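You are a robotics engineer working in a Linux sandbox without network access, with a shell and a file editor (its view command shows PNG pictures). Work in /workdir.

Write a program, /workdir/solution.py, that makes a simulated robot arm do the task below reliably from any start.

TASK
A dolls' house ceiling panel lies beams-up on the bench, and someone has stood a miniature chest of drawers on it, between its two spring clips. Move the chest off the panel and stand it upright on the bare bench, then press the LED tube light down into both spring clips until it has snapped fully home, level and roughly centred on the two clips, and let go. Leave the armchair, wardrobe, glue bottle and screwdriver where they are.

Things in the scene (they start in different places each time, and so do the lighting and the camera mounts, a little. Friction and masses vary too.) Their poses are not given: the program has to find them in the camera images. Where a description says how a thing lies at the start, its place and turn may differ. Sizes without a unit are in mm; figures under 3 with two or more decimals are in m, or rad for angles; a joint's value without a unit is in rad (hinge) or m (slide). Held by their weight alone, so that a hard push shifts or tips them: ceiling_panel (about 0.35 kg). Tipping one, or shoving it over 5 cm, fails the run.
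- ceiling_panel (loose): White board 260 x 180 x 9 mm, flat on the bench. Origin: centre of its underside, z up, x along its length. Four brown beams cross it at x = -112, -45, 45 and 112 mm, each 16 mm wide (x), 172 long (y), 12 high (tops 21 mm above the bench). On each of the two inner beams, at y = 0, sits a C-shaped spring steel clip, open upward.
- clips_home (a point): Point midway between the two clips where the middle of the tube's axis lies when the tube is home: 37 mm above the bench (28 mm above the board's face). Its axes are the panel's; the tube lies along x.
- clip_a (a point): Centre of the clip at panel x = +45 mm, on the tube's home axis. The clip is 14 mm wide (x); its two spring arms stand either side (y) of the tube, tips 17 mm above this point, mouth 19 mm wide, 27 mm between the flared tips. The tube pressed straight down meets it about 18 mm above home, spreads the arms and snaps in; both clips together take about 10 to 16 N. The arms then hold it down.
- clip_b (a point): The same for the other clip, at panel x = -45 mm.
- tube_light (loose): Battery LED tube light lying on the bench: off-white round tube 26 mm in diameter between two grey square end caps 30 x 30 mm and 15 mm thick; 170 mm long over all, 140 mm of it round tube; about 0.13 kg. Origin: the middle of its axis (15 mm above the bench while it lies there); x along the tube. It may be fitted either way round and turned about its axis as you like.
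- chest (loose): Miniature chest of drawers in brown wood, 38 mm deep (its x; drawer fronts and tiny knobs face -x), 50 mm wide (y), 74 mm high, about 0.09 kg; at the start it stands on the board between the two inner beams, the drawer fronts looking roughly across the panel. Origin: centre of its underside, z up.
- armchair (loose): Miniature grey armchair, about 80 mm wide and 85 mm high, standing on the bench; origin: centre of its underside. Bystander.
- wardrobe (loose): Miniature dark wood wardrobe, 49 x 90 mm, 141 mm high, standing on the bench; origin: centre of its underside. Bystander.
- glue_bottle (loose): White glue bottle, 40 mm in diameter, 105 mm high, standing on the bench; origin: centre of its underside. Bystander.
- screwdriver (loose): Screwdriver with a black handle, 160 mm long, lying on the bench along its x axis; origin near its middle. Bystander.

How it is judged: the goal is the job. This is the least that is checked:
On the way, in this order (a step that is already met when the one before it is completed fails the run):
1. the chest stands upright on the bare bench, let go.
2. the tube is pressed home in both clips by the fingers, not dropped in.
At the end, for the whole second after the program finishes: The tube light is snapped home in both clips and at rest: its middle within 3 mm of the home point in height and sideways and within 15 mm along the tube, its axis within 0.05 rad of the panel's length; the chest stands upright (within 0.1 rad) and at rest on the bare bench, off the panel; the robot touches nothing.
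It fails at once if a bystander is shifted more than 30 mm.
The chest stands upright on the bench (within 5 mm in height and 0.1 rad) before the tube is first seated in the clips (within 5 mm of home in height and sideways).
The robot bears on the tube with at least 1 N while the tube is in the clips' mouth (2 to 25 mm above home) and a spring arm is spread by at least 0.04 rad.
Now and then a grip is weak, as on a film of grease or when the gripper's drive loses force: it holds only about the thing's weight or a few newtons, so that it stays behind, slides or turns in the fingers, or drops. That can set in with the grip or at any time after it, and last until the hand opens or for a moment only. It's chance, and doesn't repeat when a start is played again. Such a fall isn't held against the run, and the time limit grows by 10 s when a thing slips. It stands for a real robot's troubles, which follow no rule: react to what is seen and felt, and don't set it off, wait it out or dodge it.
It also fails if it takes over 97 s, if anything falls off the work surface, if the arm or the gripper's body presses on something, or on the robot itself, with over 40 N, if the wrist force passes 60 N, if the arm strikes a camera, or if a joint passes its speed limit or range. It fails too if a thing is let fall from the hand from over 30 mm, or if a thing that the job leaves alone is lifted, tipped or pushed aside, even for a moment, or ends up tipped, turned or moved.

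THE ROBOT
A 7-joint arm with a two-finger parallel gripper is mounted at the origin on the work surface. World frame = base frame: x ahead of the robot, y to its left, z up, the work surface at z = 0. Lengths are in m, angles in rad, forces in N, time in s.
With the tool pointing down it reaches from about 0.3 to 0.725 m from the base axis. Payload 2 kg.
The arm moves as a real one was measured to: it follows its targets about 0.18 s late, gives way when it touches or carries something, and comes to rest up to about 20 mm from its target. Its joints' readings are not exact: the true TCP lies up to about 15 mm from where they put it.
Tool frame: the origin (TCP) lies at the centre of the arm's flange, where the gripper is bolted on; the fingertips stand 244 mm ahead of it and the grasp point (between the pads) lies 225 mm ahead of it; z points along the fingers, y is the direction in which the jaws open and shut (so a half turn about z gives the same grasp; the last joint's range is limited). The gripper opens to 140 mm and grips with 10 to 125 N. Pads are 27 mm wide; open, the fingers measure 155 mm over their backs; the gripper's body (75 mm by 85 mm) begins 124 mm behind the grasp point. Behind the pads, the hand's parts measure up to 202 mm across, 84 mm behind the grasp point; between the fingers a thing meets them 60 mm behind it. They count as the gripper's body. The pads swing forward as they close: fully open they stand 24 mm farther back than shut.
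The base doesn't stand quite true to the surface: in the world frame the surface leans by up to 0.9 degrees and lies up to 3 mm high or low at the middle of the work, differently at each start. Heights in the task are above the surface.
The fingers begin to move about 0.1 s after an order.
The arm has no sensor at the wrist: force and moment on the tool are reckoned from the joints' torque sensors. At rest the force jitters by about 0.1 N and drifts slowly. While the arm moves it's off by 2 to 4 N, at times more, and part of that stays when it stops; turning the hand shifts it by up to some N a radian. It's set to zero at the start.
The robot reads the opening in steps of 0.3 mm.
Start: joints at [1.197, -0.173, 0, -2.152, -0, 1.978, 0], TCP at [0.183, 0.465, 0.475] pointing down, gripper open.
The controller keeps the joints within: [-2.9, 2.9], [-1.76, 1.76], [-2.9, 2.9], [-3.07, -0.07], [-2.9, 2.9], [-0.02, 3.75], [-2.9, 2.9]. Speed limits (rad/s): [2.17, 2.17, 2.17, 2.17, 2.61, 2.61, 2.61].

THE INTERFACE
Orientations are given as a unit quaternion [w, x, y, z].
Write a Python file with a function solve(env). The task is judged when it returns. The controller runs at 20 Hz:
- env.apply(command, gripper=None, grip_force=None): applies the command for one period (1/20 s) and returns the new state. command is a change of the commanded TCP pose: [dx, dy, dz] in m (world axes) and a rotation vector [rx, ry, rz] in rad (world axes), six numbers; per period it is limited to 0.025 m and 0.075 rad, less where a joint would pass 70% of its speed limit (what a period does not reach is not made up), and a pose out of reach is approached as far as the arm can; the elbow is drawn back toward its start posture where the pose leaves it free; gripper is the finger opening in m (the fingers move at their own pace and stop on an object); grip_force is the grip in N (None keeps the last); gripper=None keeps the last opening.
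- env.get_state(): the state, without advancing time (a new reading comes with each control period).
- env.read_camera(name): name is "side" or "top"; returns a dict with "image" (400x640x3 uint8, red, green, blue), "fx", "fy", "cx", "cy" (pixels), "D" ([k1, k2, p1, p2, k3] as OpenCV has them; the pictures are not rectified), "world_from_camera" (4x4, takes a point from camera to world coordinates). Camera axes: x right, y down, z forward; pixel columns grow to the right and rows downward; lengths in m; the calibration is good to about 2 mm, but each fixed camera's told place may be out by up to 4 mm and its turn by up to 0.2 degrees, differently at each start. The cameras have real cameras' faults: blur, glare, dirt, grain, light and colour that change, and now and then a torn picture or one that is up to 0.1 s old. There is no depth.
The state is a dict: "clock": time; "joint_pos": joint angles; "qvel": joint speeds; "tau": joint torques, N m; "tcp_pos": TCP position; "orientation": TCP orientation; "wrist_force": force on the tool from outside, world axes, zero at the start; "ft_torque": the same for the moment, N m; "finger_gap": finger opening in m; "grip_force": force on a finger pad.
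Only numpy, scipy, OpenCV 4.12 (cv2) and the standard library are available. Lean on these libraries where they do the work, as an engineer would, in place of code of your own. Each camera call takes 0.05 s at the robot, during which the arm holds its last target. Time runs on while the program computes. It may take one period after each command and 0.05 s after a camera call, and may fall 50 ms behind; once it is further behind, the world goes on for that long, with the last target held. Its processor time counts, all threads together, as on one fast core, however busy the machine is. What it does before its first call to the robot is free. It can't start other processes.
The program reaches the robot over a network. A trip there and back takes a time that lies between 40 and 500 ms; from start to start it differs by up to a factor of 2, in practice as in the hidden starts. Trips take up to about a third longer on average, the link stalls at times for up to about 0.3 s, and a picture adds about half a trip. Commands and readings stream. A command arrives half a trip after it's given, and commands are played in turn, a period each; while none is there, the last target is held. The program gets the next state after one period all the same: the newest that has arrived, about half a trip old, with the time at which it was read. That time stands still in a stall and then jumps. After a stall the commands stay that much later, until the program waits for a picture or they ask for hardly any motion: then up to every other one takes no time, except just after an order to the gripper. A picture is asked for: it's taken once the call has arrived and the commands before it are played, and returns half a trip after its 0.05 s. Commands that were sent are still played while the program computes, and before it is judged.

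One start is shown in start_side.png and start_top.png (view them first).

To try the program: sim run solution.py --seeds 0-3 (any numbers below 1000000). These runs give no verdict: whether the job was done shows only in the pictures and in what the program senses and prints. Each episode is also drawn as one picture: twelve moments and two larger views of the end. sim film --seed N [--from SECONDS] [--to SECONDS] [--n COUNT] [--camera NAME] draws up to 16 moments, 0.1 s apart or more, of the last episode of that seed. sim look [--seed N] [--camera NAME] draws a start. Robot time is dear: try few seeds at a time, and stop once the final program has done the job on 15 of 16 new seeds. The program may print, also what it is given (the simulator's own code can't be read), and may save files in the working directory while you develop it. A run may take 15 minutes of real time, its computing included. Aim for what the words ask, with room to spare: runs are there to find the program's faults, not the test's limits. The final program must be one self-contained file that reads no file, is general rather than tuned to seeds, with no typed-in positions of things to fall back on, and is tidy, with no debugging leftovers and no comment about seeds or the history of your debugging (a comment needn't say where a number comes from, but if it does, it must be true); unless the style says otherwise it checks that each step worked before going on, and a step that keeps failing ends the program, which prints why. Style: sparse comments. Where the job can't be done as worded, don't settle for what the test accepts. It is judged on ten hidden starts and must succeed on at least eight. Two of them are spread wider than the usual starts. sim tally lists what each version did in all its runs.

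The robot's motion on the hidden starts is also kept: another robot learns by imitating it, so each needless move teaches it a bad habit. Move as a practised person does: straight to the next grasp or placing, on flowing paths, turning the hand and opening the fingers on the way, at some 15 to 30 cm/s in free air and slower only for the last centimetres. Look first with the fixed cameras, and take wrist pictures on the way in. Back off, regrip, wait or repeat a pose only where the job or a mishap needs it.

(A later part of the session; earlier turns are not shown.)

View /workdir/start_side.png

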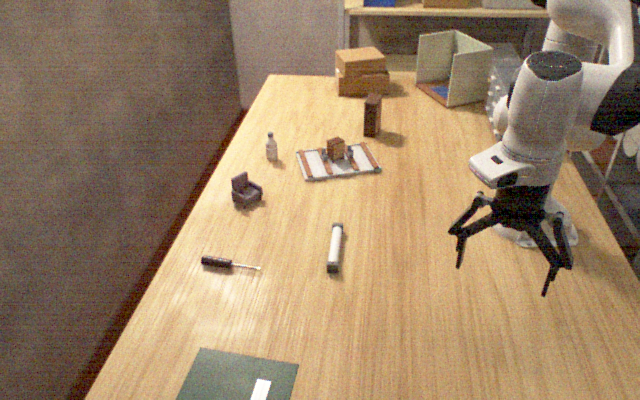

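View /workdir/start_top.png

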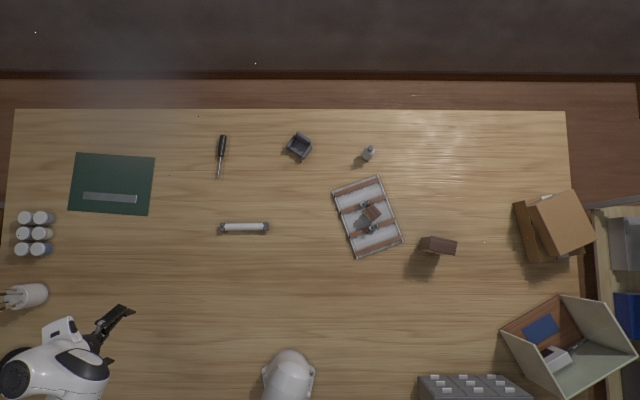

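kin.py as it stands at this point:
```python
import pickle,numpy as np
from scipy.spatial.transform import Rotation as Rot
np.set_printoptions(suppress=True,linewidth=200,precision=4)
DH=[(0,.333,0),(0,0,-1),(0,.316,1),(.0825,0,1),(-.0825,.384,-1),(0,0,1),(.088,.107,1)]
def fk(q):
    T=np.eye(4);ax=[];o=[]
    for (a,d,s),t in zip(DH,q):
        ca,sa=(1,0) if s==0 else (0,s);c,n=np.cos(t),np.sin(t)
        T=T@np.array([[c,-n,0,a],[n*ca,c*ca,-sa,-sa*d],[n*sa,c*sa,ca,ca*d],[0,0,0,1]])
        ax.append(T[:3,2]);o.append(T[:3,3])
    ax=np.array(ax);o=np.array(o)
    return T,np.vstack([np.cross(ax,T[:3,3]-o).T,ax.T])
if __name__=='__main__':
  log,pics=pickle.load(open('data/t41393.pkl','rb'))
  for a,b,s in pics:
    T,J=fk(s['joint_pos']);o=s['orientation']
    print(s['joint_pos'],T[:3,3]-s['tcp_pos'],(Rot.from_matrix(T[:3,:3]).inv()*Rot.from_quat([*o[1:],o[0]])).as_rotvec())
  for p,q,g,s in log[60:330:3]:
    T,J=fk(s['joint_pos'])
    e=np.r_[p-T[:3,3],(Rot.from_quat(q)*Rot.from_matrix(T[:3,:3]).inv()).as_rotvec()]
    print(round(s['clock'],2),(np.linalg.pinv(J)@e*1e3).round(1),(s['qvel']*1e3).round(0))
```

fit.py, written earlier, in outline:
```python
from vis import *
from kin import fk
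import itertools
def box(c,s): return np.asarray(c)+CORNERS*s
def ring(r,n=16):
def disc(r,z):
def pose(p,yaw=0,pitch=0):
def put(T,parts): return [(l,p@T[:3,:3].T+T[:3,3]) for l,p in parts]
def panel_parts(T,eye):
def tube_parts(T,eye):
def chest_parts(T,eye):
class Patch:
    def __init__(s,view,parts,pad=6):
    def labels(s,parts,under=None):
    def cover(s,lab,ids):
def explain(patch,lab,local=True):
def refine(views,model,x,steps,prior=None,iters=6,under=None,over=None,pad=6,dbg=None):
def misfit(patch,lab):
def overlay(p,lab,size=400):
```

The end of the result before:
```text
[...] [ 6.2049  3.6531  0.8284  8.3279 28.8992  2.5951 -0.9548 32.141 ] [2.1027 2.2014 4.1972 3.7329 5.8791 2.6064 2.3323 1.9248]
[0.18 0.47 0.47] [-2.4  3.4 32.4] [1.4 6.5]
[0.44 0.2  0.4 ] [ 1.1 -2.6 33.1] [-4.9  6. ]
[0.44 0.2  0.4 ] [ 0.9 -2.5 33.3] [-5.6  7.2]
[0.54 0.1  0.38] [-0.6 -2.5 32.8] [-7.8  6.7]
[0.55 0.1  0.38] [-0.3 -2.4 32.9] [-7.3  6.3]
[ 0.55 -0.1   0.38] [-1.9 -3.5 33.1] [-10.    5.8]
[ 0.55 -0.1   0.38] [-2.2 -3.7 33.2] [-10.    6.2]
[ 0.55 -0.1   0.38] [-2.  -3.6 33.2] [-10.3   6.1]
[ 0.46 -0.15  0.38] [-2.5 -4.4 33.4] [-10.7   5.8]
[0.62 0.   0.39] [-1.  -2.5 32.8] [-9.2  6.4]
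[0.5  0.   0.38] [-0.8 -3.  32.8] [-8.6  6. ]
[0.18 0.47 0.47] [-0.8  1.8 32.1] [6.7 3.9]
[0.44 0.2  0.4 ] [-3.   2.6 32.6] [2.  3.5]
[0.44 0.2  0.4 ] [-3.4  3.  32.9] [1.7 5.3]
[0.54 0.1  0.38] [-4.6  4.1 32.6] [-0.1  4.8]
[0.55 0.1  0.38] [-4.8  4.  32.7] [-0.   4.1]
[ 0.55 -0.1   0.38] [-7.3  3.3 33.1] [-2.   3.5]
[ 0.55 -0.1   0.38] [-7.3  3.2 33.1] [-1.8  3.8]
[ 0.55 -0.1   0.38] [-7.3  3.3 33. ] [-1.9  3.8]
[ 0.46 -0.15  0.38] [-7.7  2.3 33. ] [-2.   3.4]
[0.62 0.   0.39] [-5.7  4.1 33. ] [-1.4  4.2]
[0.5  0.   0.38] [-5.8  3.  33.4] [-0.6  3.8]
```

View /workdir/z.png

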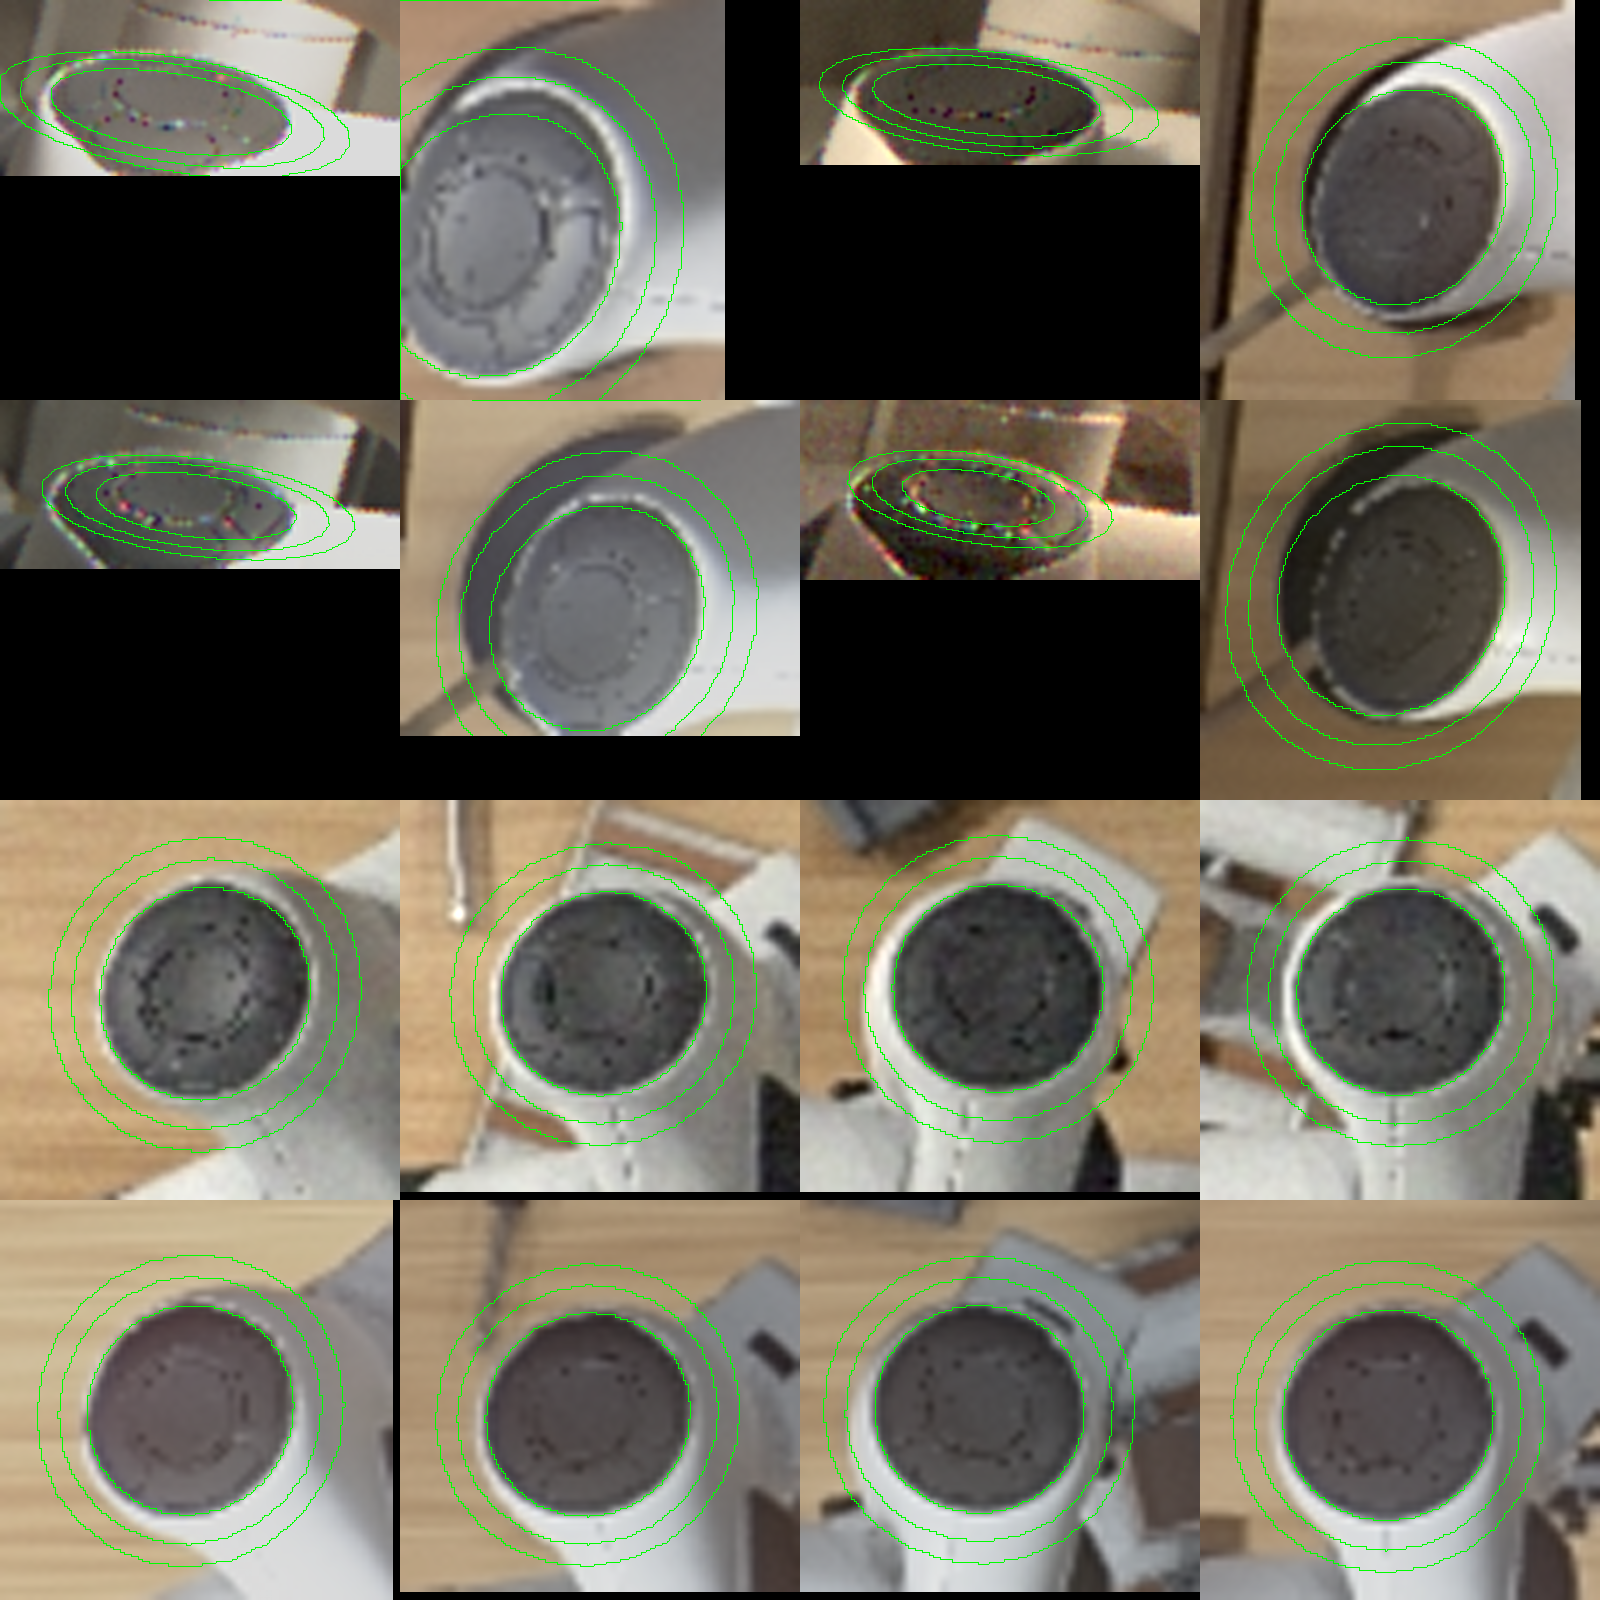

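```bash
cd /workdir; cat > idn3.py <<'E'
from kin import *
from scipy.optimize import least_squares
Kq=np.diag([40,30,50,25,35,25,10.]);Dq=np.diag([4,6,5,5,3,2,1.]);Dx=np.diag([37,37,37,2,2,2.])
def ik(q,p,R):
    q=q.copy()
    for _ in range(4):
        T,J=fk(q);q+=np.linalg.pinv(J)@np.r_[p-T[:3,3],(R*Rot.from_matrix(T[:3,:3]).inv()).as_rotvec()]
    return q
for f in('t41393','t42585'):
  log,pics=pickle.load(open(f'data/{f}.pkl','rb'))
  print(np.percentile(np.diff([l[3]['clock'] for l in log]),[1,10,50,90,99]))
  Kx=np.diag([400]*3+[15]*3);d=3;rows=[]
  for i in range(d+1,len(log)-1):
    p,q,g,_=log[i-d];s=log[i][3]
    e=ik(s['joint_pos'],p+[0,0,.0027],Rot.from_quat(q))-s['joint_pos'];T,J=fk(s['joint_pos'])
    rows.append((s['clock'],(Kq+J.T@Kx@J)@e-(Dq+J.T@Dx@J)@s['qvel'],s['qvel'],s['tau']))
  if f=='t42585':
    for r in rows[::5]: print(round(r[0],2),r[1].round(2),(r[2]*100).round(0))
E
python3 idn3.py
```

```text
[0.0078 0.0417 0.05   0.0584 0.4333]
[0.0416 0.0417 0.05   0.0583 0.3794]
0.55 [-0.69 -0.66 -0.71  0.37 -0.03 -0.1   0.16] [-1. -0. -0. -0.  0.  0.  0.]
0.8 [-1.22 -2.86 -1.26  0.24 -0.34  0.35  0.32] [-15.  -1. -10. -10.  -0.   2.  15.]
1.05 [-0.27 -3.23 -0.2   0.48 -0.83  0.34  0.23] [-30. -13. -18. -26.  -2.  11.  26.]
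1.3 [ 0.4  -2.41  0.5   0.34 -0.7   0.32  0.17] [-39. -12. -22. -25.  -8.  15.  34.]
1.54 [ 0.01 -2.02  0.07  0.45 -0.69  0.35  0.32] [-42.  -1. -22. -15.  -6.  17.  33.]
1.8 [-2.01  0.57 -2.1   0.38 -0.68  0.44  0.7 ] [-34.   3. -16.  -4.  -2.  13.  31.]
2.04 [-0.97  0.21 -1.34  2.08 -0.37  0.42  0.7 ] [-32.  15. -12.  -0.  -0.  17.  21.]
2.29 [ 0.41 -0.76 -0.09  2.57  0.07  0.37  0.53] [-19.  14.  -1.   8.   0.   5.  12.]
2.54 [ 0.33 -0.72  0.25  2.3   0.22  0.31  0.5 ] [-3.  2.  3.  2. -0.  0.  3.]
2.8 [ 0.01 -0.42 -0.59  2.17  0.35  0.25  0.52] [-7.  0.  8.  0. -0. -0.  0.]
3.05 [ 0.15 -0.38 -0.46  2.19  0.49  0.26  0.48] [-8. -0.  7. -0. -0.  0. -0.]
3.67 [-0.12 -0.32 -0.21  2.18  0.69  0.26  0.44] [-1. -0.  1. -0. -0. -0. -0.]
3.92 [ 0.2  -0.32 -0.46  2.1   0.47  0.24 -0.36] [-3.  0.  5.  0.  0. -0. -2.]
4.17 [-0.21 -0.33 -1.04  2.14  0.67  0.24 -0.08] [ -2.   0.   2.  -0.  -0.   0. -56.]
4.42 [-0.11 -0.33 -0.92  2.12  0.76  0.24  0.09] [ -1.   0.   0.  -0.  -0.   0. -85.]
4.66 [-0.08 -0.33 -1.    2.14  0.73  0.24 -0.02] [   0.    0.    0.   -0.    0.    0. -101.]
4.92 [-0.1  -0.29 -0.99  2.11  0.69  0.24  0.04] [   0.   -0.   -0.   -0.    1.   -0. -101.]
5.16 [ 0.11 -0.35 -0.83  2.12  0.54  0.26 -0.22] [  -0.    0.   -0.    0.    1.   -0. -101.]
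5.41 [ 0.09 -0.31 -0.72  2.1   0.46  0.24 -0.25] [ -0.  -0.  -0.   0.   1.  -0. -85.]
5.66 [ 0.06 -0.43 -0.58  2.19  0.38  0.27 -0.3 ] [ -0.   0.   0.   0.   0.  -0. -58.]
5.92 [ 0.21 -0.41 -0.52  2.18  0.33  0.26 -0.37] [ -4.   0.   4.  -0.   0.   0. -19.]
6.17 [ 0.2  -0.39 -0.5   2.13  0.34  0.25 -0.44] [-5.  0.  5.  0.  0.  0. -2.]
6.42 [ 0.25 -0.44 -0.43  2.2   0.33  0.28 -0.46] [-5.  0.  4. -0.  1. -0. -1.]
6.67 [ 0.2  -0.42 -0.43  2.17  0.33  0.27 -0.46] [-4.  0.  4.  0.  1. -0. -0.]
7.24 [ 0.07 -0.38 -0.31  2.14  0.35  0.26 -0.45] [-1. -0.  1.  0.  0. -0. -0.]
7.49 [-1.25  0.38 -2.63  2.36  0.47  0.57 -0.41] [-25.  18.  -8.  16.   1.   3. -36.]
7.74 [ 1.21 -0.64  0.42  1.92  0.43  0.48 -0.36] [-34.  47. -20.  43.  10.   3. -58.]
7.99 [ 2.25 -2.51  1.84  2.23  0.42  0.42 -0.39] [-13.  25.   0.  22.   3.  -0. -13.]
8.24 [-0.28 -1.4  -0.37  2.37  0.44  0.28 -0.28] [ 0.  0.  4.  2. -0.  0. -0.]
8.49 [-0.16 -1.3  -0.57  2.35  0.37  0.27 -0.3 ] [-6. -0.  5. -0.  0.  0. -0.]
8.74 [ 0.01 -1.35 -0.41  2.39  0.32  0.29 -0.31] [-6. -0.  6. -0. -0. -0.  0.]
9.31 [-0.24 -1.38 -0.45  2.37  0.27  0.28 -0.22] [-3.  0.  3.  0. -0.  0.  0.]
9.56 [ 0.32 -1.45 -0.1   2.42  0.36  0.3   0.28] [-4.  0.  3.  0.  0. -0. 30.]
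9.81 [ 0.32 -1.4  -0.07  2.39  0.22  0.3   0.05] [-1.  0.  2.  0. -0. -0. 70.]
10.06 [ 0.32 -1.42 -0.08  2.4   0.13  0.31 -0.09] [-1.  0.  1.  0. -0. -0. 92.]
10.31 [ 0.41 -1.31  0.02  2.29  0.09  0.25 -0.17] [ -0.  -0.   0.   0.  -0.   0. 104.]
10.56 [ 0.3  -1.32 -0.1   2.3   0.16  0.27  0.05] [ -1.  -0.   0.   0.  -0.  -0. 102.]
10.81 [ 0.13 -1.39 -0.27  2.34  0.18  0.28  0.09] [-0.  0.  1. -0. -0. -0. 95.]
11.06 [ 0.11 -1.26 -0.28  2.22  0.21  0.24  0.17] [-1. -0.  1.  0.  0.  0. 75.]
11.31 [ 0.05 -1.34 -0.34  2.3   0.27  0.26  0.31] [-2.  0.  2. -0.  0.  0. 43.]
11.56 [-0.12 -1.39 -0.48  2.35  0.34  0.29  0.46] [-3.  0.  3. -0. -0. -0.  7.]
11.81 [ 0.   -1.27 -0.33  2.23  0.31  0.24  0.48] [-3. -0.  3.  0. -0.  0.  1.]
12.06 [-0.05 -1.38 -0.37  2.34  0.28  0.28  0.49] [-3.  0.  3. -0. -0. -0.  0.]
12.31 [-0.09 -1.3  -0.38  2.27  0.26  0.26  0.5 ] [-3. -0.  3. -0. -0. -0. -0.]
12.89 [-0.62 -1.46 -0.84  2.09  0.03  0.24  0.07] [-4.  0.  0.  0.  0. -0.  0.]
13.14 [-1.38 -2.12 -2.05  0.85 -0.08  0.1  -0.24] [-30.   0. -10.  -0.   0.   0. -70.]
13.39 [ 1.29 -2.07  0.85  0.6   0.24  0.04 -0.1 ] [ -39.   -0.  -20.   -0.    0.    0. -100.]
13.64 [ 2.13 -1.37  1.66  1.79  0.48  0.18 -0.21] [-29.  -0. -10.  -0.   0.  -0. -70.]
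13.89 [ 1.12 -1.11  1.19  2.13  0.4   0.21 -0.43] [-2. -0.  0.  0. -0. -0. -8.]
14.14 [-0.43 -1.24 -0.54  2.18  0.33  0.23 -0.4 ] [-1.  0.  4.  0. -0. -0.  0.]
14.39 [-0.07 -1.23 -0.45  2.2   0.26  0.24 -0.43] [-6.  0.  5.  0.  0. -0. -0.]
14.64 [-0.   -1.28 -0.37  2.22  0.2   0.24 -0.43] [-5.  0.  5.  0.  0. -0.  0.]
15.22 [-0.11 -1.46 -0.34  2.33  0.12  0.21 -0.41] [-3.  0.  3.  0.  0.  0.  0.]
15.47 [-0.07 -1.96 -0.37  2.28  0.05 -0.26 -0.39] [-4. -0.  4.  3. -0.  0. -0.]
15.72 [-0.11 -2.23 -0.28  2.12 -0.01 -0.62 -0.38] [-3. -0.  2.  2. -0. -0. -0.]
15.97 [-0.15 -2.22 -0.41  2.17 -0.04 -0.62 -0.36] [-3. -0.  3.  0.  0. -0. -0.]
16.22 [-0.15 -2.38 -0.42  2.31 -0.08 -0.58 -0.36] [-3.  0.  3. -0.  0.  0.  0.]
16.48 [-0.21 -2.34 -0.43  2.29 -0.1  -0.58 -0.35] [-3.  0.  3. -0. -0. -0. -0.]
17.11 [-0.18 -2.35 -0.23  2.29 -0.14 -0.58 -0.36] [-1.  0.  1. -0. -0. -0.  0.]
17.36 [-0.22 -2.26 -0.38  2.28 -0.2  -0.61 -0.44] [-3.  0.  1.  0.  0.  0.  0.]
17.61 [-0.02 -2.2  -0.17  2.35 -0.22 -0.59 -0.51] [-3.  0.  1.  0. -0. -0. -1.]
17.86 [-0.03 -2.19 -0.18  2.35 -0.23 -0.59 -0.5 ] [-2.  0.  2. -0. -0. -0.  0.]
18.11 [-0.17 -2.14 -0.3   2.33 -0.25 -0.6  -0.49] [-2. -0.  2. -0. -0. -0.  0.]
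18.35 [-0.18 -2.09 -0.3   2.25 -0.27 -0.63 -0.48] [-2. -0.  2.  0. -0.  0.  0.]
18.93 [-0.25 -2.1  -0.22  2.27 -0.3  -0.61 -0.47] [ 0. -0.  0.  0. -0. -0. -0.]
19.18 [-0.4  -2.29 -0.55  1.76 -0.1  -0.67  0.15] [-2. -0. -0. -0.  0.  0. -0.]
19.43 [ 0.24 -3.05 -0.35  0.16 -0.28 -0.67  0.06] [-7. -6.  0. -8.  0.  0. 57.]
19.68 [ 0.09 -2.85 -0.46  0.53 -0.55 -0.03 -0.11] [ -9. -20.  -1. -25.  -0.   0.  86.]
19.93 [ 0.21 -2.27 -0.13  0.46 -0.79  0.41 -0.14] [-11. -23.  -2. -29.   0.   3.  92.]
20.18 [ 0.21 -2.26  0.05  0.58 -0.9   0.42 -0.04] [-12. -20.  -0. -26.   0.   5.  79.]
20.43 [-0.02 -2.16  0.11  0.53 -0.76  0.42  0.21] [ -8. -13.  -0. -16.  -1.   3.  47.]
20.68 [-0.34 -2.13 -0.02  0.36 -0.63  0.37  0.47] [-1. -3.  0. -3.  0.  1.  8.]
20.93 [-0.39 -2.31 -0.07  0.25 -0.6   0.35  0.5 ] [-0. -0.  0.  0. -0.  0.  1.]
21.18 [-0.21 -2.33  0.01  0.29 -0.59  0.37  0.5 ] [-1. -0.  1. -0. -0. -0. -0.]
21.43 [-0.22 -2.28 -0.03  0.22 -0.57  0.35  0.49] [-1. -0.  1.  0.  0.  0.  0.]
22.01 [ 0.28 -2.    0.37  0.7  -0.47  0.36  0.4 ] [-0. -0.  4.  0. -0.  1. -0.]
22.26 [ 0.94  0.72  0.76  2.35 -0.19  0.11 -0.14] [16. 12. 21. 22. -0. -0. -0.]
22.51 [-1.08  0.52 -0.95  1.31 -0.44 -1.06 -0.21] [ 27.  50.  22.  62.  -0.  -4. -16.]
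22.76 [-1.39 -1.12 -1.07  1.45 -0.68 -0.99 -0.28] [ 20.  56.  13.  73.  -7. -19. -20.]
23.01 [-1.17 -1.86 -0.75  1.74 -0.81 -0.94 -0.48] [  9.  28.   0.  37.  -2. -11.  -9.]
23.25 [-0.26 -1.14 -0.26  2.3  -0.8  -0.84 -0.49] [ 0.  1. -0.  3. -0. -2. -2.]
23.5 [ 0.06 -0.93  0.11  2.27 -0.76 -0.81 -0.48] [ 1. -0. -2.  0.  0. -0. -1.]
23.76 [-0.   -0.96  0.24  2.27 -0.66 -0.82 -0.48] [ 3.  0. -3.  0. -0.  0. -0.]
24.34 [ 0.01 -0.96  0.13  2.28 -0.5  -0.83 -0.42] [ 1. -0. -1.  0. -0.  0. -2.]
24.59 [-0.75 -4.71  0.06  0.27  0.15  0.35 -0.08] [ -0. -31.  -1. -50.  -0.   2. -55.]
24.84 [-0.63 -2.26 -0.2   1.07  0.99  0.5  -0.21] [ -0. -74.  -1. -94.   1.  18. -59.]
25.09 [-0.04 -0.15 -0.15  0.8   0.89  0.46 -0.49] [  1. -22.  -1. -24.   0.   6.  -8.]
25.34 [ 0.06 -1.63  0.04  0.41  0.83  0.34 -0.52] [ 2.  0. -2. -1. -0.  2. -1.]
25.59 [ 0.05 -1.57  0.02  0.32  0.81  0.33 -0.51] [ 2.  0. -2. -0. -0.  0. -0.]
```

```bash
cd /workdir; cat > tear.py <<'E'
from fit import *
import pickle
out=[]
for i in range(12):
    d=pickle.load(open(f'data/p{i}.pkl','rb'))
    for c in('top','side'):
        a=[cv2.GaussianBlur(x['image'].astype('f4').mean(2),(0,0),1) for x in d[c]];m=np.median(a,0)
        print(i,c,[round(float(np.abs(x-m).mean(1).max()),1) for x in a],end='; ')
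    vs=[View(d[c][0]) for c in('top','side')];an=[]
    for v in vs:
        im=cv2.GaussianBlur(v.sample(v.project(np.stack([GX,GY,GX*0+.015],-1)),v.rgb),(0,0),1)
        bg=cv2.medianBlur(im.astype('u1'),51).astype('f4')
        an.append(np.linalg.norm(np.log((im+10)/(bg+10)),axis=2))
    out.append(np.dstack([(an[0]>.25)*255,(np.sqrt(an[0]*an[1])>.2)*255,(an[1]>.25)*255]).astype('u1'));print()
sheet([cv2.resize(o,None,fx=1.6,fy=1.6) for o in out],4)
E
python3 tear.py
```

View /workdir/z.png

```text
0 top [0.1, 0.1, 0.1]; 0 side [0.2, 0.2, 0.2]; 
1 top [0.8, 1.0, 2.4]; 1 side [0.3, 0.3, 0.3]; 
2 top [7.7, 0.2, 0.2]; 2 side [0.8, 2.0, 2.9]; 
3 top [14.0, 15.2, 4.2]; 3 side [4.4, 5.7, 4.6]; 
4 top [2.0, 2.7, 15.0]; 4 side [0.4, 0.5, 0.4]; 
5 top [0.0, 18.2, 2.7]; 5 side [0.8, 0.8, 1.0]; 
6 top [2.1, 1.3, 1.4]; 6 side [4.8, 5.4, 4.8]; 
7 top [23.5, 11.0, 11.5]; 7 side [0.2, 0.3, 0.3]; 
8 top [15.2, 9.2, 8.4]; 8 side [7.6, 19.3, 8.0]; 
9 top [4.3, 12.9, 6.6]; 9 side [2.1, 2.4, 2.1]; 
10 top [7.8, 14.1, 31.6]; 10 side [14.5, 14.7, 51.4]; 
11 top [0.6, 0.5, 0.5]; 11 side [12.6, 10.3, 6.3];
```

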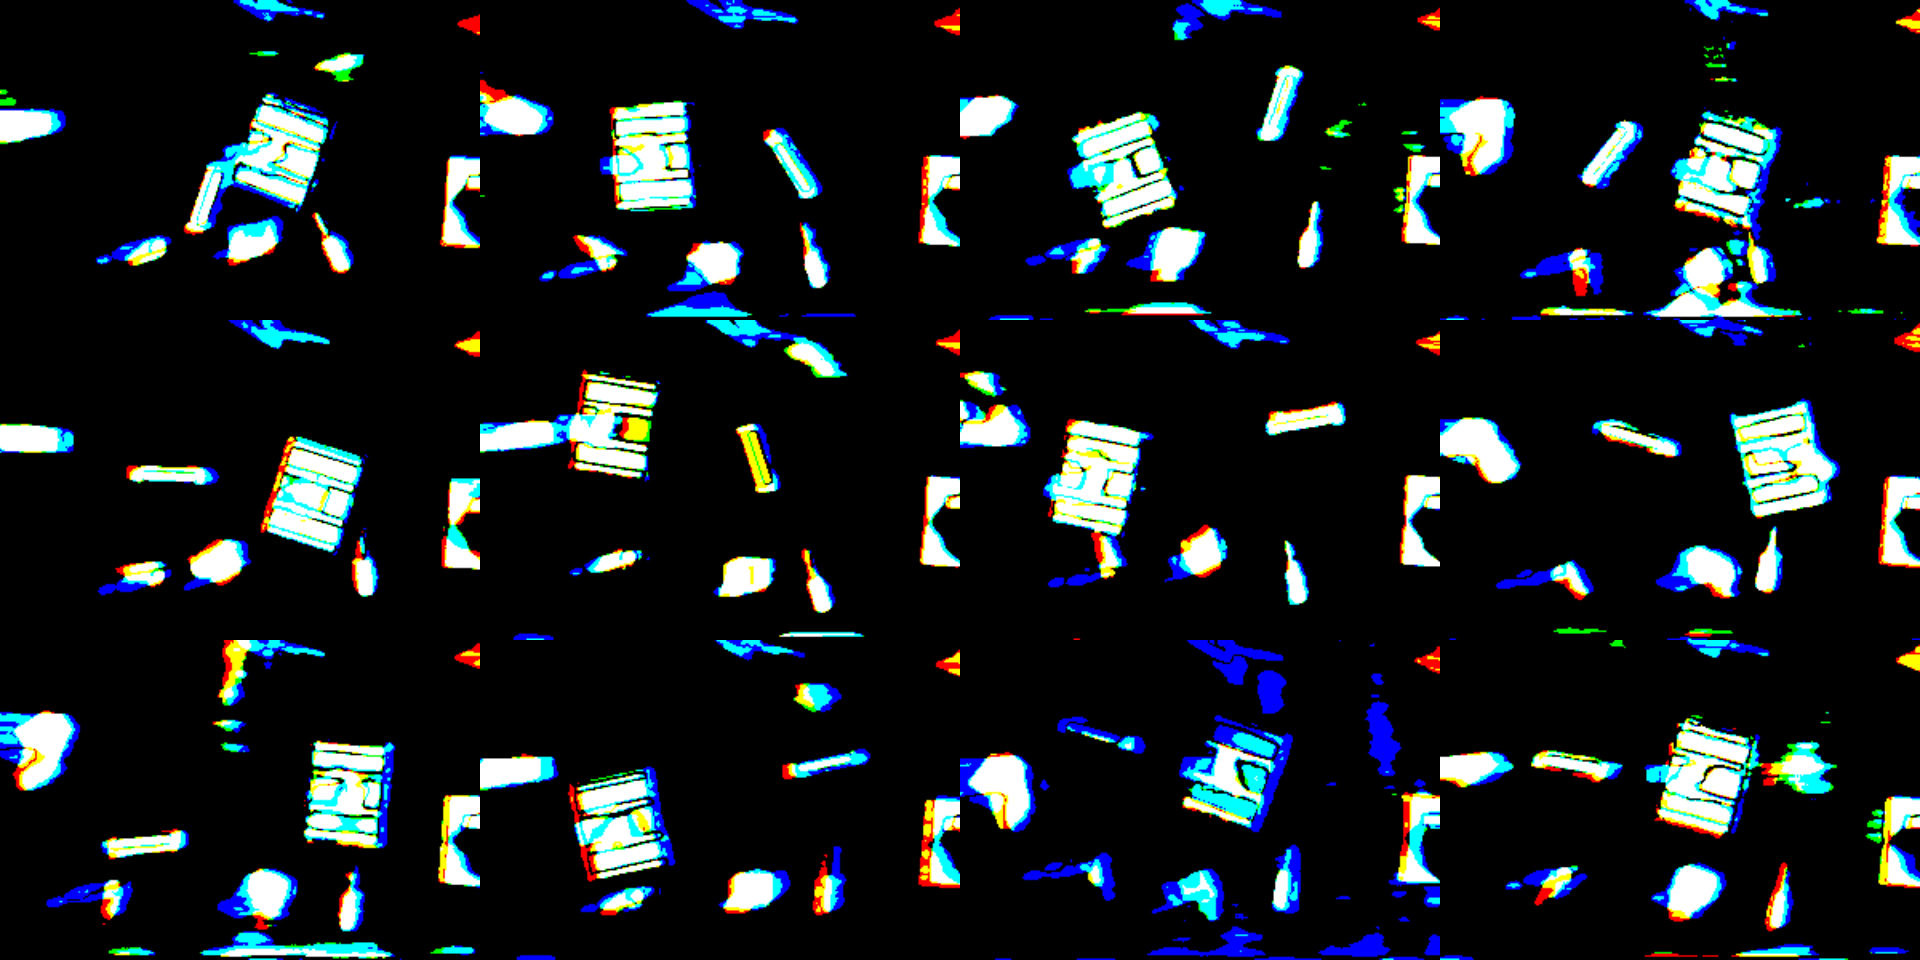

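```bash
cd /workdir; cat > part1.py <<'E'
"""Stand the chest on the bare bench, then snap the tube light into the panel's clips.

Things and the hand are found by fitting rendered models to the two fixed cameras. One Kalman
filter holds the errors of the joint readings, the cameras and the bench, and the things' places.
"""
import itertools

import cv2
import numpy as np
from scipy.spatial.transform import Rotation

cv2.setNumThreads(1)


class Failure(Exception):
    """The job cannot go on."""


class Mishap(Exception):
    """A step went wrong; the scene has to be looked at again."""


# ---------------------------------------------------------------- geometry

TIP = 0.244
CHEST = np.array([0.038, 0.050, 0.074])
TUBE_WIDTH = 0.026
BOARD_TOP, HOME, MOUTH = 0.009, 0.037, 0.018
START = np.array([1.197, -0.173, 0, -2.152, 0, 1.978, 0])
LINKS = [(0, 0.333, 0), (0, 0, -1), (0, 0.316, 1), (0.0825, 0, 1), (-0.0825, 0.384, -1),
         (0, 0, 1), (0.088, 0.107, 1)]
CORNERS = np.array(list(itertools.product((-0.5, 0.5), repeat=3)))


def frame(place, yaw=0.0, pitch=0.0, roll=0.0):
    T = np.eye(4)
    T[:3, :3] = Rotation.from_euler("ZYX", (yaw, pitch, roll)).as_matrix()
    T[:3, 3] = place
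    return T


def carry(T, points):
    return np.asarray(points) @ T[:3, :3].T + T[:3, 3]


def local(T, points):
    return (np.asarray(points) - T[:3, 3]) @ T[:3, :3]


def heading(T):
    return np.arctan2(T[1, 0], T[0, 0])


def nearest_half_turn(angle, near):
    return near + (angle - near + np.pi / 2) % np.pi - np.pi / 2


def joint_frames(q):
    T, frames = np.eye(4), []
    for (a, d, twist), angle in zip(LINKS, q):
        c, s, flat = np.cos(angle), np.sin(angle), 1 - abs(twist)
        T = T @ np.array([[c, -s, 0, a], [s * flat, c * flat, -twist, -twist * d],
                          [s * twist, c * twist, flat, flat * d], [0, 0, 0, 1]])
        frames.append(T)
    return np.array(frames)


def jacobian(frames, point):
    axes = frames[:, :3, 2]
    return np.vstack([np.cross(axes, point - frames[:, :3, 3]).T, axes.T])


def twist_between(A, B):
    return np.r_[B[:3, 3] - A[:3, 3], Rotation.from_matrix(B[:3, :3] @ A[:3, :3].T).as_rotvec()]


def tip_frame(pose):
    """A hand pose is (x, y, z, yaw, tilt about the jaws' axis) of the shut fingertips."""
    return frame(pose[:3], pose[3], pose[4], np.pi)


def finger_link(gap):
    sine = (gap / 2 - 0.0037) / 0.1
    return 0.1 * np.array([sine, np.sqrt(1 - sine * sine)])


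def retreat(gap):
    """How far the fingertips stand behind their shut place."""
    return 0.1 - finger_link(gap)[1]


# ---------------------------------------------------------------- models
# A model is a list of (label, corners of a convex part), drawn in order.

SKIP, BOARD, BEAM, GLASS, BLACK, WRIST, FOOT, EDGE, CAP, WOOD = 1, 2, 3, 4, 5, 6, 7, 8, 10, 13


def box(centre, size):
    return np.asarray(centre) + CORNERS * size


def disc(radius, z):
    a = np.linspace(0, 2 * np.pi, 20, endpoint=False)
    return np.c_[radius * np.cos(a), radius * np.sin(a), np.full(len(a), z)]


def posed(T, parts):
    return [(label, carry(T, points)) for label, points in parts]


def faces(label, corners, eye, axes=(0, 1, 2)):
    """The faces of a box that look at the eye, each with its own label."""
    side = eye - corners.mean(0)
    return [(label + k, corners[CORNERS[:, k] * side[k] > 0]) for k in axes]


def skipped(parts):
    return [(SKIP, points) for _, points in parts]


SLAB = box((0, 0, 0.0075), (0.26, 0.18, 0.015))
BEAMS = [(BEAM, box((x, 0, 0.015), (0.016, 0.172, 0.012))) for x in (-0.112, -0.045, 0.045, 0.112)]
CLIPS = [(SKIP, box((x, 0, 0.037), (0.014, 0.032, 0.034))) for x in (-0.045, 0.045)]
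BARREL = np.vstack([disc(0.013, x)[:, ::-1] for x in (-0.07, 0.07)])
CARCASS = box((0, 0, 0.004), CHEST - (0, 0, 0.008))
FEET = [(FOOT, box((x, y, -0.033), (0.004, 0.004, 0.008))) for x in (-0.015, 0.015) for y in (-0.021, 0.021)]


def panel_model(T, eye):
    eye = local(T, eye)
    rim = box((0, np.sign(eye[1]) * 0.088, 0.0075), (0.26, 0.004, 0.015))
    return posed(T, [(BOARD, SLAB)] + BEAMS + [(BOARD, rim)] + faces(EDGE, SLAB, eye, [1]) + CLIPS)


def tube_model(T, eye):
    eye = local(T, eye)
    far, near = (faces(CAP, box((s * np.sign(eye[0]) * 0.0775, 0, 0), (0.015, 0.03, 0.03)), eye) for s in (-1, 1))
    return posed(T, far + [(GLASS, BARREL)] + near)


def chest_model(T, eye):
    """T stands at the chest's centre."""
    eye = local(T, eye)
    body = faces(WOOD, CARCASS, eye)
    return posed(T, FEET + body if eye[2] > -0.03 else body + FEET)


def slab(outline, width):
    return np.array([(x, y, z) for y, z in outline for x in (-width / 2, width / 2)])


def bar(a, b, thickness, width):
    n = np.array([b[1] - a[1], a[0] - b[0]])
    n *= thickness / 2 / np.linalg.norm(n)
    return slab([a + n, a - n, b + n, b - n], width)


HAND_BODY = [(BLACK, np.vstack([disc(0.036, -0.009), disc(0.036, 0.0423)])),
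             (BLACK, slab([(s * y, z) for s in (-1, 1)
                           for y, z in ((0.034, 0.045), (0.034, 0.068), (0.018, 0.092))], 0.032)),
             (WRIST, np.vstack([disc(0.043, -0.035), disc(0.043, -0.0097)])),
             (SKIP, np.vstack([disc(0.048, -0.045), disc(0.048, -0.035)]))]
HAND_BODY += posed(frame((0, 0, 0), np.pi / 4), [(SKIP, box((0.06, 0, -0.028), (0.062, 0.07, 0.05)))])
WRIST_CAP = [(SKIP, disc(0.049, -0.19)), (WRIST, disc(0.042, -0.19)), (BLACK, disc(0.033, -0.19))]


def hand_model(T, gap, eye, held=()):
    """T stands at the flange; the held parts are drawn between the fingers."""
    link, y = finger_link(gap), gap / 2
    inner, outer = np.array([0.0127, 0.0734]), np.array([0.0306, 0.0669])
    swing = np.arctan2(*link) - 0.725
    elbow = outer + 0.0284 * np.array([np.cos(swing), -np.sin(swing)])
    knee, heel, tip = inner + link, outer + link + (-0.0024, 0.0008), TIP - retreat(gap)
    finger = [(SKIP, bar(outer, elbow, 0.016, 0.02)), (BLACK, bar(inner, knee, 0.0096, 0.0233)),
              (BLACK, bar(elbow, heel, 0.0097, 0.0217)),
              (BLACK, slab([heel + (0.006, 0), heel - (0, 0.006), knee - (0.006, 0), (y + 0.012, knee[1])], 0.0217)),
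              (BLACK, slab([(y, tip - 0.065), (y, tip), (y + 0.008, tip), (y + 0.011, tip - 0.065)], 0.0224))]
    side = np.sign(local(T, eye)[1])
    far, near = ([(label, points * (1, s * side, 1)) for label, points in finger] for s in (-1, 1))
    return posed(T, far) + list(held) + posed(T, near + HAND_BODY)


# ---------------------------------------------------------------- calibration

JOINT_OFFSETS = np.zeros(7)
JOINT_GIVE = np.zeros(7)


class Rig:
    """Kalman filter over joint offsets, camera errors, the bench's plane and the things' places."""
    SLOTS = {"joints": slice(0, 7), "top": slice(7, 13), "side": slice(13, 19), "bench": slice(19, 22),
             "panel": slice(22, 25), "tube": slice(25, 28), "chest": slice(28, 31)}

    def __init__(self):
        camera = [0.002] * 3 + [0.0014] * 3
        self.x = np.r_[JOINT_OFFSETS, np.zeros(24)]
        self.P = np.diag(np.r_[[0.003] * 7, camera, camera, 0.002, 0.008, 0.008, [0.05] * 9] ** 2)

    def __getitem__(self, name):
        return self.x[self.SLOTS[name]]

    def joints(self, state):
        return state["joint_pos"] + self["joints"] + JOINT_GIVE * state["tau"]

    def flange(self, state):
        return joint_frames(self.joints(state))[-1]

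    def bench(self, place):
        return self["bench"] @ (1, place[0] - 0.5, place[1])

    def update(self, residual, sigma):
        """Drive residual(), a function of this filter, to zero. Returns False for an outlier."""
        r, x = np.atleast_1d(residual()), self.x
        H = np.empty((len(r), len(x)))
        for k, step in enumerate(1e-5 * np.eye(len(x))):
            self.x = x + step
            H[:, k] = (residual() - r) / 1e-5
        self.x = x
        S = H @ self.P @ H.T + sigma ** 2 * np.eye(len(r))
        if r @ np.linalg.solve(S, r) > 25:
            return False
        gain = self.P @ H.T @ np.linalg.inv(S)
        self.x, self.P = x - gain @ r, self.P - gain @ S @ gain.T
        return True

    def sight(self, view, point, pixel, sigma):
        return self.update(lambda: view.project(point()) - pixel, sigma)

    def anchor(self, name, places, rest=None):
        """Locate a thing anew from its place in each view; rest is its height above the bench."""
        pixels = [view.project(place) for view, place in places]
        slot = self.SLOTS[name]
        self.x[slot] = places[0][1]
        self.P[slot], self.P[:, slot] = 0, 0
        self.P[slot, slot] = 0.05 ** 2 * np.eye(3)
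        if rest is not None:
            self.update(lambda: self[name][2] - self.bench(self[name]) - rest, 0.0005)
        return all([self.sight(view, lambda: self[name], pixel, 0.4) for (view, _), pixel in zip(places, pixels)])


# ---------------------------------------------------------------- pictures

class View:
    def __init__(self, name, shot, rig):
        self.name, self.shot, self.rig = name, shot, rig
        self.rgb = shot["image"].astype(np.float32)
        grey = cv2.cvtColor(self.rgb, cv2.COLOR_RGB2GRAY)
        level = cv2.blur(cv2.blur(grey, (25, 25)), (25, 25)) + 15
        self.image = cv2.GaussianBlur(self.rgb, (0, 0), 0.6) / level[..., None]
        self.across = shot["world_from_camera"][:3, :2]

    @property
    def eye(self):
        return self.shot["world_from_camera"][:3, 3] + self.rig[self.name][:3]

    def project(self, points):
        shot = self.shot
        R = cv2.Rodrigues(self.rig[self.name][3:])[0] @ shot["world_from_camera"][:3, :3]
        p = (points - self.eye) @ R
        x, y = p[..., 0] / p[..., 2], p[..., 1] / p[..., 2]
        k1, k2, p1, p2, k3 = shot["D"]
        r = x * x + y * y
        radial = 1 + r * (k1 + r * (k2 + r * k3))
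        return np.stack([shot["cx"] + shot["fx"] * (x * radial + 2 * p1 * x * y + p2 * (r + 2 * x * x)),
                         shot["cy"] + shot["fy"] * (y * radial + 2 * p2 * x * y + p1 * (r + 2 * y * y))], -1)

    def plan(self, height, raw=False):
        """The picture laid out on the bench grid, at a given height."""
        uv = self.project(GRID + (0, 0, height)).astype(np.float32)
        return cv2.remap(self.rgb if raw else self.image, uv, None, cv2.INTER_LINEAR, borderMode=cv2.BORDER_REPLICATE)


class Patch:
    """A piece of a picture, to be explained by a model whose labels each have a colour of their own."""
    FINE = 3

    def __init__(self, view, parts, under=None, margin=6):
        uv = view.project(np.vstack([points for _, points in parts]))
        size = np.array(view.image.shape[1::-1])
        self.corner = np.clip(uv.min(0).astype(int) - margin, 0, size - 8)
        end = np.clip(uv.max(0).astype(int) + margin + 1, self.corner + 8, size)
        self.view, self.image = view, view.image[self.corner[1]:end[1], self.corner[0]:end[0]]
        self.ground = np.zeros(np.array(self.image.shape[:2]) * self.FINE, np.uint8)
        self.ground = self.draw(under(view.eye) if under else [])

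    def draw(self, parts):
        labels = self.ground.copy()
        if parts:
            uv = self.view.project(np.vstack([points for _, points in parts]))
            uv = np.round(((uv - self.corner + 0.5) * self.FINE - 0.5) * 16).astype(np.int32)
            start = 0
            for label, points in parts:
                cv2.fillConvexPoly(labels, cv2.convexHull(uv[start:start + len(points)]), label, shift=4)
                start += len(points)
        return labels

    def cover(self, labels, present):
        size = self.image.shape[1::-1]
        shares = [cv2.resize(cv2.compare(labels, int(k), cv2.CMP_EQ), size, interpolation=cv2.INTER_AREA)
                  for k in present]
        return cv2.GaussianBlur(cv2.merge(shares).astype(np.float32) / 255, (5, 5), 0.85)

    def explain(self, parts):
        labels = self.draw(parts)
        present = np.union1d(np.flatnonzero(cv2.calcHist([labels], [0], None, [32], [0, 32])), [0, SKIP])
        cover = self.cover(labels, present)
        weight = (1 - cover[..., 1]) ** 6
        flat = cover.reshape(-1, len(present))
        weighted = flat.T * weight.ravel()
        colours = np.linalg.solve(weighted @ flat + 1e-3 * np.eye(len(present), dtype=np.float32),
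                                  weighted @ self.image.reshape(-1, 3))
        return present, cover, weight, colours, self.image - cover @ colours

    def misfit(self, parts):
        _, _, weight, _, residual = self.explain(parts)
        return np.linalg.slogdet(scatter(residual.reshape(-1, 3), weight.ravel()))[1]

    def normal_equations(self, model, x, steps):
        eye = self.view.eye
        present, cover, weight, colours, residual = self.explain(model(x, eye))
        change = np.stack([self.cover(self.draw(model(x + d, eye)), present)
                           - self.cover(self.draw(model(x - d, eye)), present) for d in np.diag(steps)], 2) / 2
        used = (abs(change).sum((2, 3)) > 0.02) & (weight > 0.05)
        if used.sum() < 10:
            return 0, 0
        # Shade and glare: let each label's colour drift across the patch.
        field = np.tile(colours, (used.sum(), 1, 1))
        for k in range(len(present)):
            pure = (np.square(np.square(cover[..., k])) * weight)[..., None]
            drift = cv2.blur(cv2.blur(np.dstack([residual * pure, pure]), (7, 7)), (7, 7))[used]
            field[:, k] += drift[:, :3] / (drift[:, 3:] + 0.03)
        r = self.image[used] - (cover[used][:, None] @ field)[:, 0]
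        whiten = np.linalg.inv(np.linalg.cholesky(scatter(r, weight[used]))).T
        r, J = r @ whiten, change[used] @ field @ whiten
        trust = weight[used] / (1 + (r * r).sum(1) / 6) / 8
        return np.einsum("n,nia,nja->ij", trust, J, J), np.einsum("n,nia,na->i", trust, J, r)


def scatter(residual, weight):
    return (residual.T * weight) @ residual / (weight.sum() + 1e-6) + 1e-4 * np.eye(3)


def fit(views, model, x, steps, under=None, rounds=8, slack=30.0):
    """Gauss-Newton fit of model(x, eye); x is held to its start within about `slack` steps."""
    start, steps = np.array(x, float), np.array(steps)
    x = start.copy()
    patches = [Patch(view, model(x, view.eye), under) for view in views]
    for _ in range(rounds):
        H, g = np.eye(len(x)) / slack ** 2, (start - x) / steps / slack ** 2
        for patch in patches:
            dH, dg = patch.normal_equations(model, x, steps)
            H, g = H + dH, g + dg
        move = np.clip(1.3 * np.linalg.solve(H, g), -3, 3)
        x += move * steps
        if abs(move).max() < 0.12:
            break
    return x


def gains(views, models, under=None):
    """How much better each model(eye) explains the pictures than none does."""
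    total = np.zeros(len(models))
    for view in views:
        drawn = [model(view.eye) for model in models]
        patch = Patch(view, sum(drawn, []), under, margin=4)
        total += patch.misfit([]) - np.array([patch.misfit(parts) for parts in drawn])
    return total / len(views)


# ---------------------------------------------------------------- searching the bench

CELL = 0.005
GRID = np.stack(np.meshgrid(np.arange(0.15, 0.9, CELL), np.arange(-0.62, 0.62, CELL), [0], indexing="ij"), -1)[:, :, 0]
RADIUS = np.hypot(GRID[..., 0], GRID[..., 1])
WORKSPACE = (RADIUS < 0.8) & (GRID[..., 0] > 0.22)


def templates(paint, reach, count):
    n = int(reach / CELL)
    ticks = (np.arange(6 * n + 3) - 3 * n - 1) * CELL / 3
    points = np.stack(np.meshgrid(ticks, ticks, [0], indexing="ij"), -1)[:, :, 0]
    bank = []
    for yaw in np.arange(count) * np.pi / count:
        x, y, _ = abs(local(frame((0, 0, 0), yaw), points)).transpose(2, 0, 1)
        mask, tone = paint(x, y)
        t = cv2.resize(((tone - tone[mask].mean()) * mask).astype(np.float32), (2 * n + 1,) * 2,
                       interpolation=cv2.INTER_AREA)
        bank.append((yaw, t / np.linalg.norm(t)))
    return bank


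def paint_panel(x, y):
    beams = ((abs(x - 0.112) < 0.008) | (abs(x - 0.045) < 0.008)) & (y < 0.086)
    return (x < 0.145) & (y < 0.105) & (x > 0.033), 1.0 * ((x < 0.13) & (y < 0.09) & ~beams)


def paint_tube(x, y):
    return (x < 0.1) & (y < 0.03), 0.5 * ((x < 0.07) & (y < 0.013)) + 0.5 * ((x < 0.085) & (y < 0.014))


PANEL_TEMPLATES = templates(paint_panel, 0.18, 30)
TUBE_TEMPLATES = templates(paint_tube, 0.105, 24)


def whiteness(views, height):
    plan = sum(view.plan(height) for view in views) / len(views)
    return 2 * plan[..., 2] - plan[..., 0]


def match(plan, bank, allowed):
    """Best (x, y, yaw) of a template bank, and its score."""
    scores = np.array([cv2.filter2D(plan, -1, t) for _, t in bank])
    k, i, j = np.unravel_index(np.where(allowed, scores, -np.inf).argmax(), scores.shape)
    return np.r_[GRID[i, j, :2], bank[k][0]], scores[k, i, j]


def beyond(T, half, points=GRID):
    """Distance on the bench from a rectangle about T to the points."""
    flat = frame(T[:3, 3], heading(T))
    return np.linalg.norm(np.maximum(abs(local(flat, points)[..., :2]) - half, 0), axis=-1)


def clutter(views):
    """Cells that both cameras show unlike the bench, without the soft shadows."""
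    unlike, sharp = 1, 1
    for view in views:
        plan = cv2.GaussianBlur(view.plan(0.015, raw=True), (0, 0), 0.8)
        bench = cv2.medianBlur(plan.astype(np.uint8), 41)
        ratio = np.log((plan + 10) / (bench + 10.0)).astype(np.float32)
        unlike = unlike * np.linalg.norm(ratio, axis=2)
        sharp = sharp * cv2.morphologyEx(ratio, cv2.MORPH_GRADIENT, np.ones((3, 3), np.uint8)).max(2)
    return unlike > 0.15 ** 2, sharp > 0.16 ** 2
E
cat > cal0.py <<'E'
from part1 import *
import pickle,glob,time
from scipy.optimize import least_squares
np.set_printoptions(suppress=True,linewidth=200,precision=4)
obs=[]
def shifted(T,x,v):
    T=T.copy();T[:3,3]+=v.across@x;return T
def meas(shot,name,s,run):
    rig=Rig();v=View(name,shot,rig);T=rig.flange(s);t=time.process_time()
    if name=='side': x=fit([v],lambda x,e:hand_model(shifted(T,x,v),s['finger_gap'],e),(0,.004),(.002,.002),rounds=15);z=.12
    else: x=fit([v],lambda x,e:posed(shifted(T,x,v),WRIST_CAP),(0,0),(.002,.002),rounds=15);z=-.19
    obs.append((run,name,{k:shot[k] for k in shot if k!='image'},s,z,v.project(carry(shifted(T,x,v),(0,0,z)))))
    print(name,x*1e3,round(time.process_time()-t,3))
for i in range(12):
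    d=pickle.load(open(f'data/p{i}.pkl','rb'));run={2:4,4:2}.get(i,i)
    meas(d['side'][0],'side',d['s'],d['top'][0]['world_from_camera'][0,3].round(5))
for f in('t41393','t42585'):
    for k,(a,b,s) in enumerate(pickle.load(open(f'data/{f}.pkl','rb'))[1]):
        if k: r=a['world_from_camera'][0,3].round(5);meas(b,'side',s,r);meas(a,'top',s,r)
pickle.dump(obs,open('obs0.pkl','wb'))
E
cat > cal.py <<'E'
from part1 import *
import pickle,sys
from scipy.optimize import least_squares
np.set_printoptions(suppress=True,linewidth=200,precision=4)
obs=sum((pickle.load(open(f,'rb')) for f in sys.argv[1:]),[])
runs=sorted({o[0] for o in obs});print(len(runs),len(obs))
def go(give,per):
    def res(x):
        out=[]
        for run,name,shot,s,z,px in obs:
            y=x[15+19*runs.index(run):][:19];rig=Rig();rig.x[7:19]=y[:12]*np.tile([.002]*3+[.0014]*3,2)
            v=View.__new__(View);v.name,v.shot,v.rig=name,shot,rig
            q=s['joint_pos']+x[:7]*.01+x[7:14]*give*s['tau']+y[12:]*per
            out.append((v.project(carry(joint_frames(q)[-1],(0,0,z+(x[14]*.003 if z<0 else 0))))-px)/.25)
        return np.r_[np.ravel(out),x]
    n=15+19*len(runs);sp=np.zeros((2*len(obs)+n,n));sp[2*len(obs):]=np.eye(n)
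    for i,o in enumerate(obs): sp[2*i:2*i+2,:15]=1;k=15+19*runs.index(o[0]);sp[2*i:2*i+2,k:k+19]=1
    r=least_squares(res,np.zeros(n),jac_sparsity=sp,loss='soft_l1',f_scale=2,max_nfev=12)
    e=r.fun[:2*len(obs)].reshape(-1,2)*.25;Y=r.x[15:].reshape(-1,19)
    print('give',give,'per',per,'cost',round(r.cost,1),'\n dq',r.x[:7]*.01,'give',r.x[7:14]*give*1e3,'capz',r.x[14]*3,'\n rms',[e[[o[1]==n for o in obs]].std(0) for n in('top','side')],'Y',Y.std(0).round(1))
    return e
for a in((0,0),(3e-4,0),(3e-4,.002)): e=go(*a)
E
OMP_NUM_THREADS=1 python3 cal0.py | tail -24; OMP_NUM_THREADS=1 python3 cal.py obs0.pkl
```

```text
side [-9.3581  6.4055] 0.06
top [-0.9979 -2.4453] 0.015
side [-8.5708  5.8711] 0.055
top [-0.7843 -3.0309] 0.016
side [1.9718 3.5976] 0.043
top [-2.9882  2.537 ] 0.02
side [1.7066 5.2289] 0.042
top [-3.4022  2.9686] 0.025
side [-0.1089  4.6644] 0.026
top [-4.7202  3.9964] 0.028
side [0.029 4.156] 0.012
top [-4.8695  3.8839] 0.024
side [-1.8973  3.3673] 0.031
top [-7.2654  3.2865] 0.043
side [-1.7528  3.6165] 0.021
top [-7.3553  3.2311] 0.053
side [-1.872   3.4847] 0.03
top [-7.3358  3.31  ] 0.048
side [-1.8234  3.3614] 0.03
top [-7.713   2.3655] 0.035
side [-1.4131  4.3714] 0.021
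top [-5.7075  4.1699] 0.015
side [-0.3902  3.6211] 0.015
top [-5.7579  3.0892] 0.015
12 52
give 0 per 0 cost 25.8 
 dq [ 0.0007  0.0009  0.0074 -0.0025  0.0153  0.0106  0.    ] give [0. 0. 0. 0. 0. 0. 0.] capz 5.920628390572975 
 rms [array([0.0999, 0.0808]), array([0.0711, 0.1328])] Y [0.5 0.5 0.4 0.2 0.3 0.2 0.6 0.6 0.6 0.4 0.4 0.5 0.  0.  0.  0.  0.  0.  0. ]
give 0.0003 per 0 cost 25.5 
 dq [ 0.0005  0.002   0.0075 -0.0029  0.0152  0.0103  0.    ] give [-0.0672  0.0353  0.0708  0.0226 -0.0013  0.0176  0.    ] capz 5.9891918835498394 
 rms [array([0.0962, 0.0804]), array([0.0701, 0.1299])] Y [0.5 0.5 0.4 0.2 0.3 0.2 0.6 0.6 0.6 0.4 0.4 0.5 0.  0.  0.  0.  0.  0.  0. ]
give 0.0003 per 0.002 cost 23.3 
 dq [ 0.0009  0.0019  0.0076 -0.003   0.015   0.0108  0.    ] give [-0.0785  0.0369  0.055   0.0365 -0.0002  0.0197  0.    ] capz 5.982548613182178 
 rms [array([0.096 , 0.0689]), array([0.0632, 0.1294])] Y [0.5 0.6 0.3 0.2 0.3 0.1 0.5 0.4 0.5 0.4 0.3 0.4 0.2 0.3 0.2 0.2 0.1 0.1 0. ]
```

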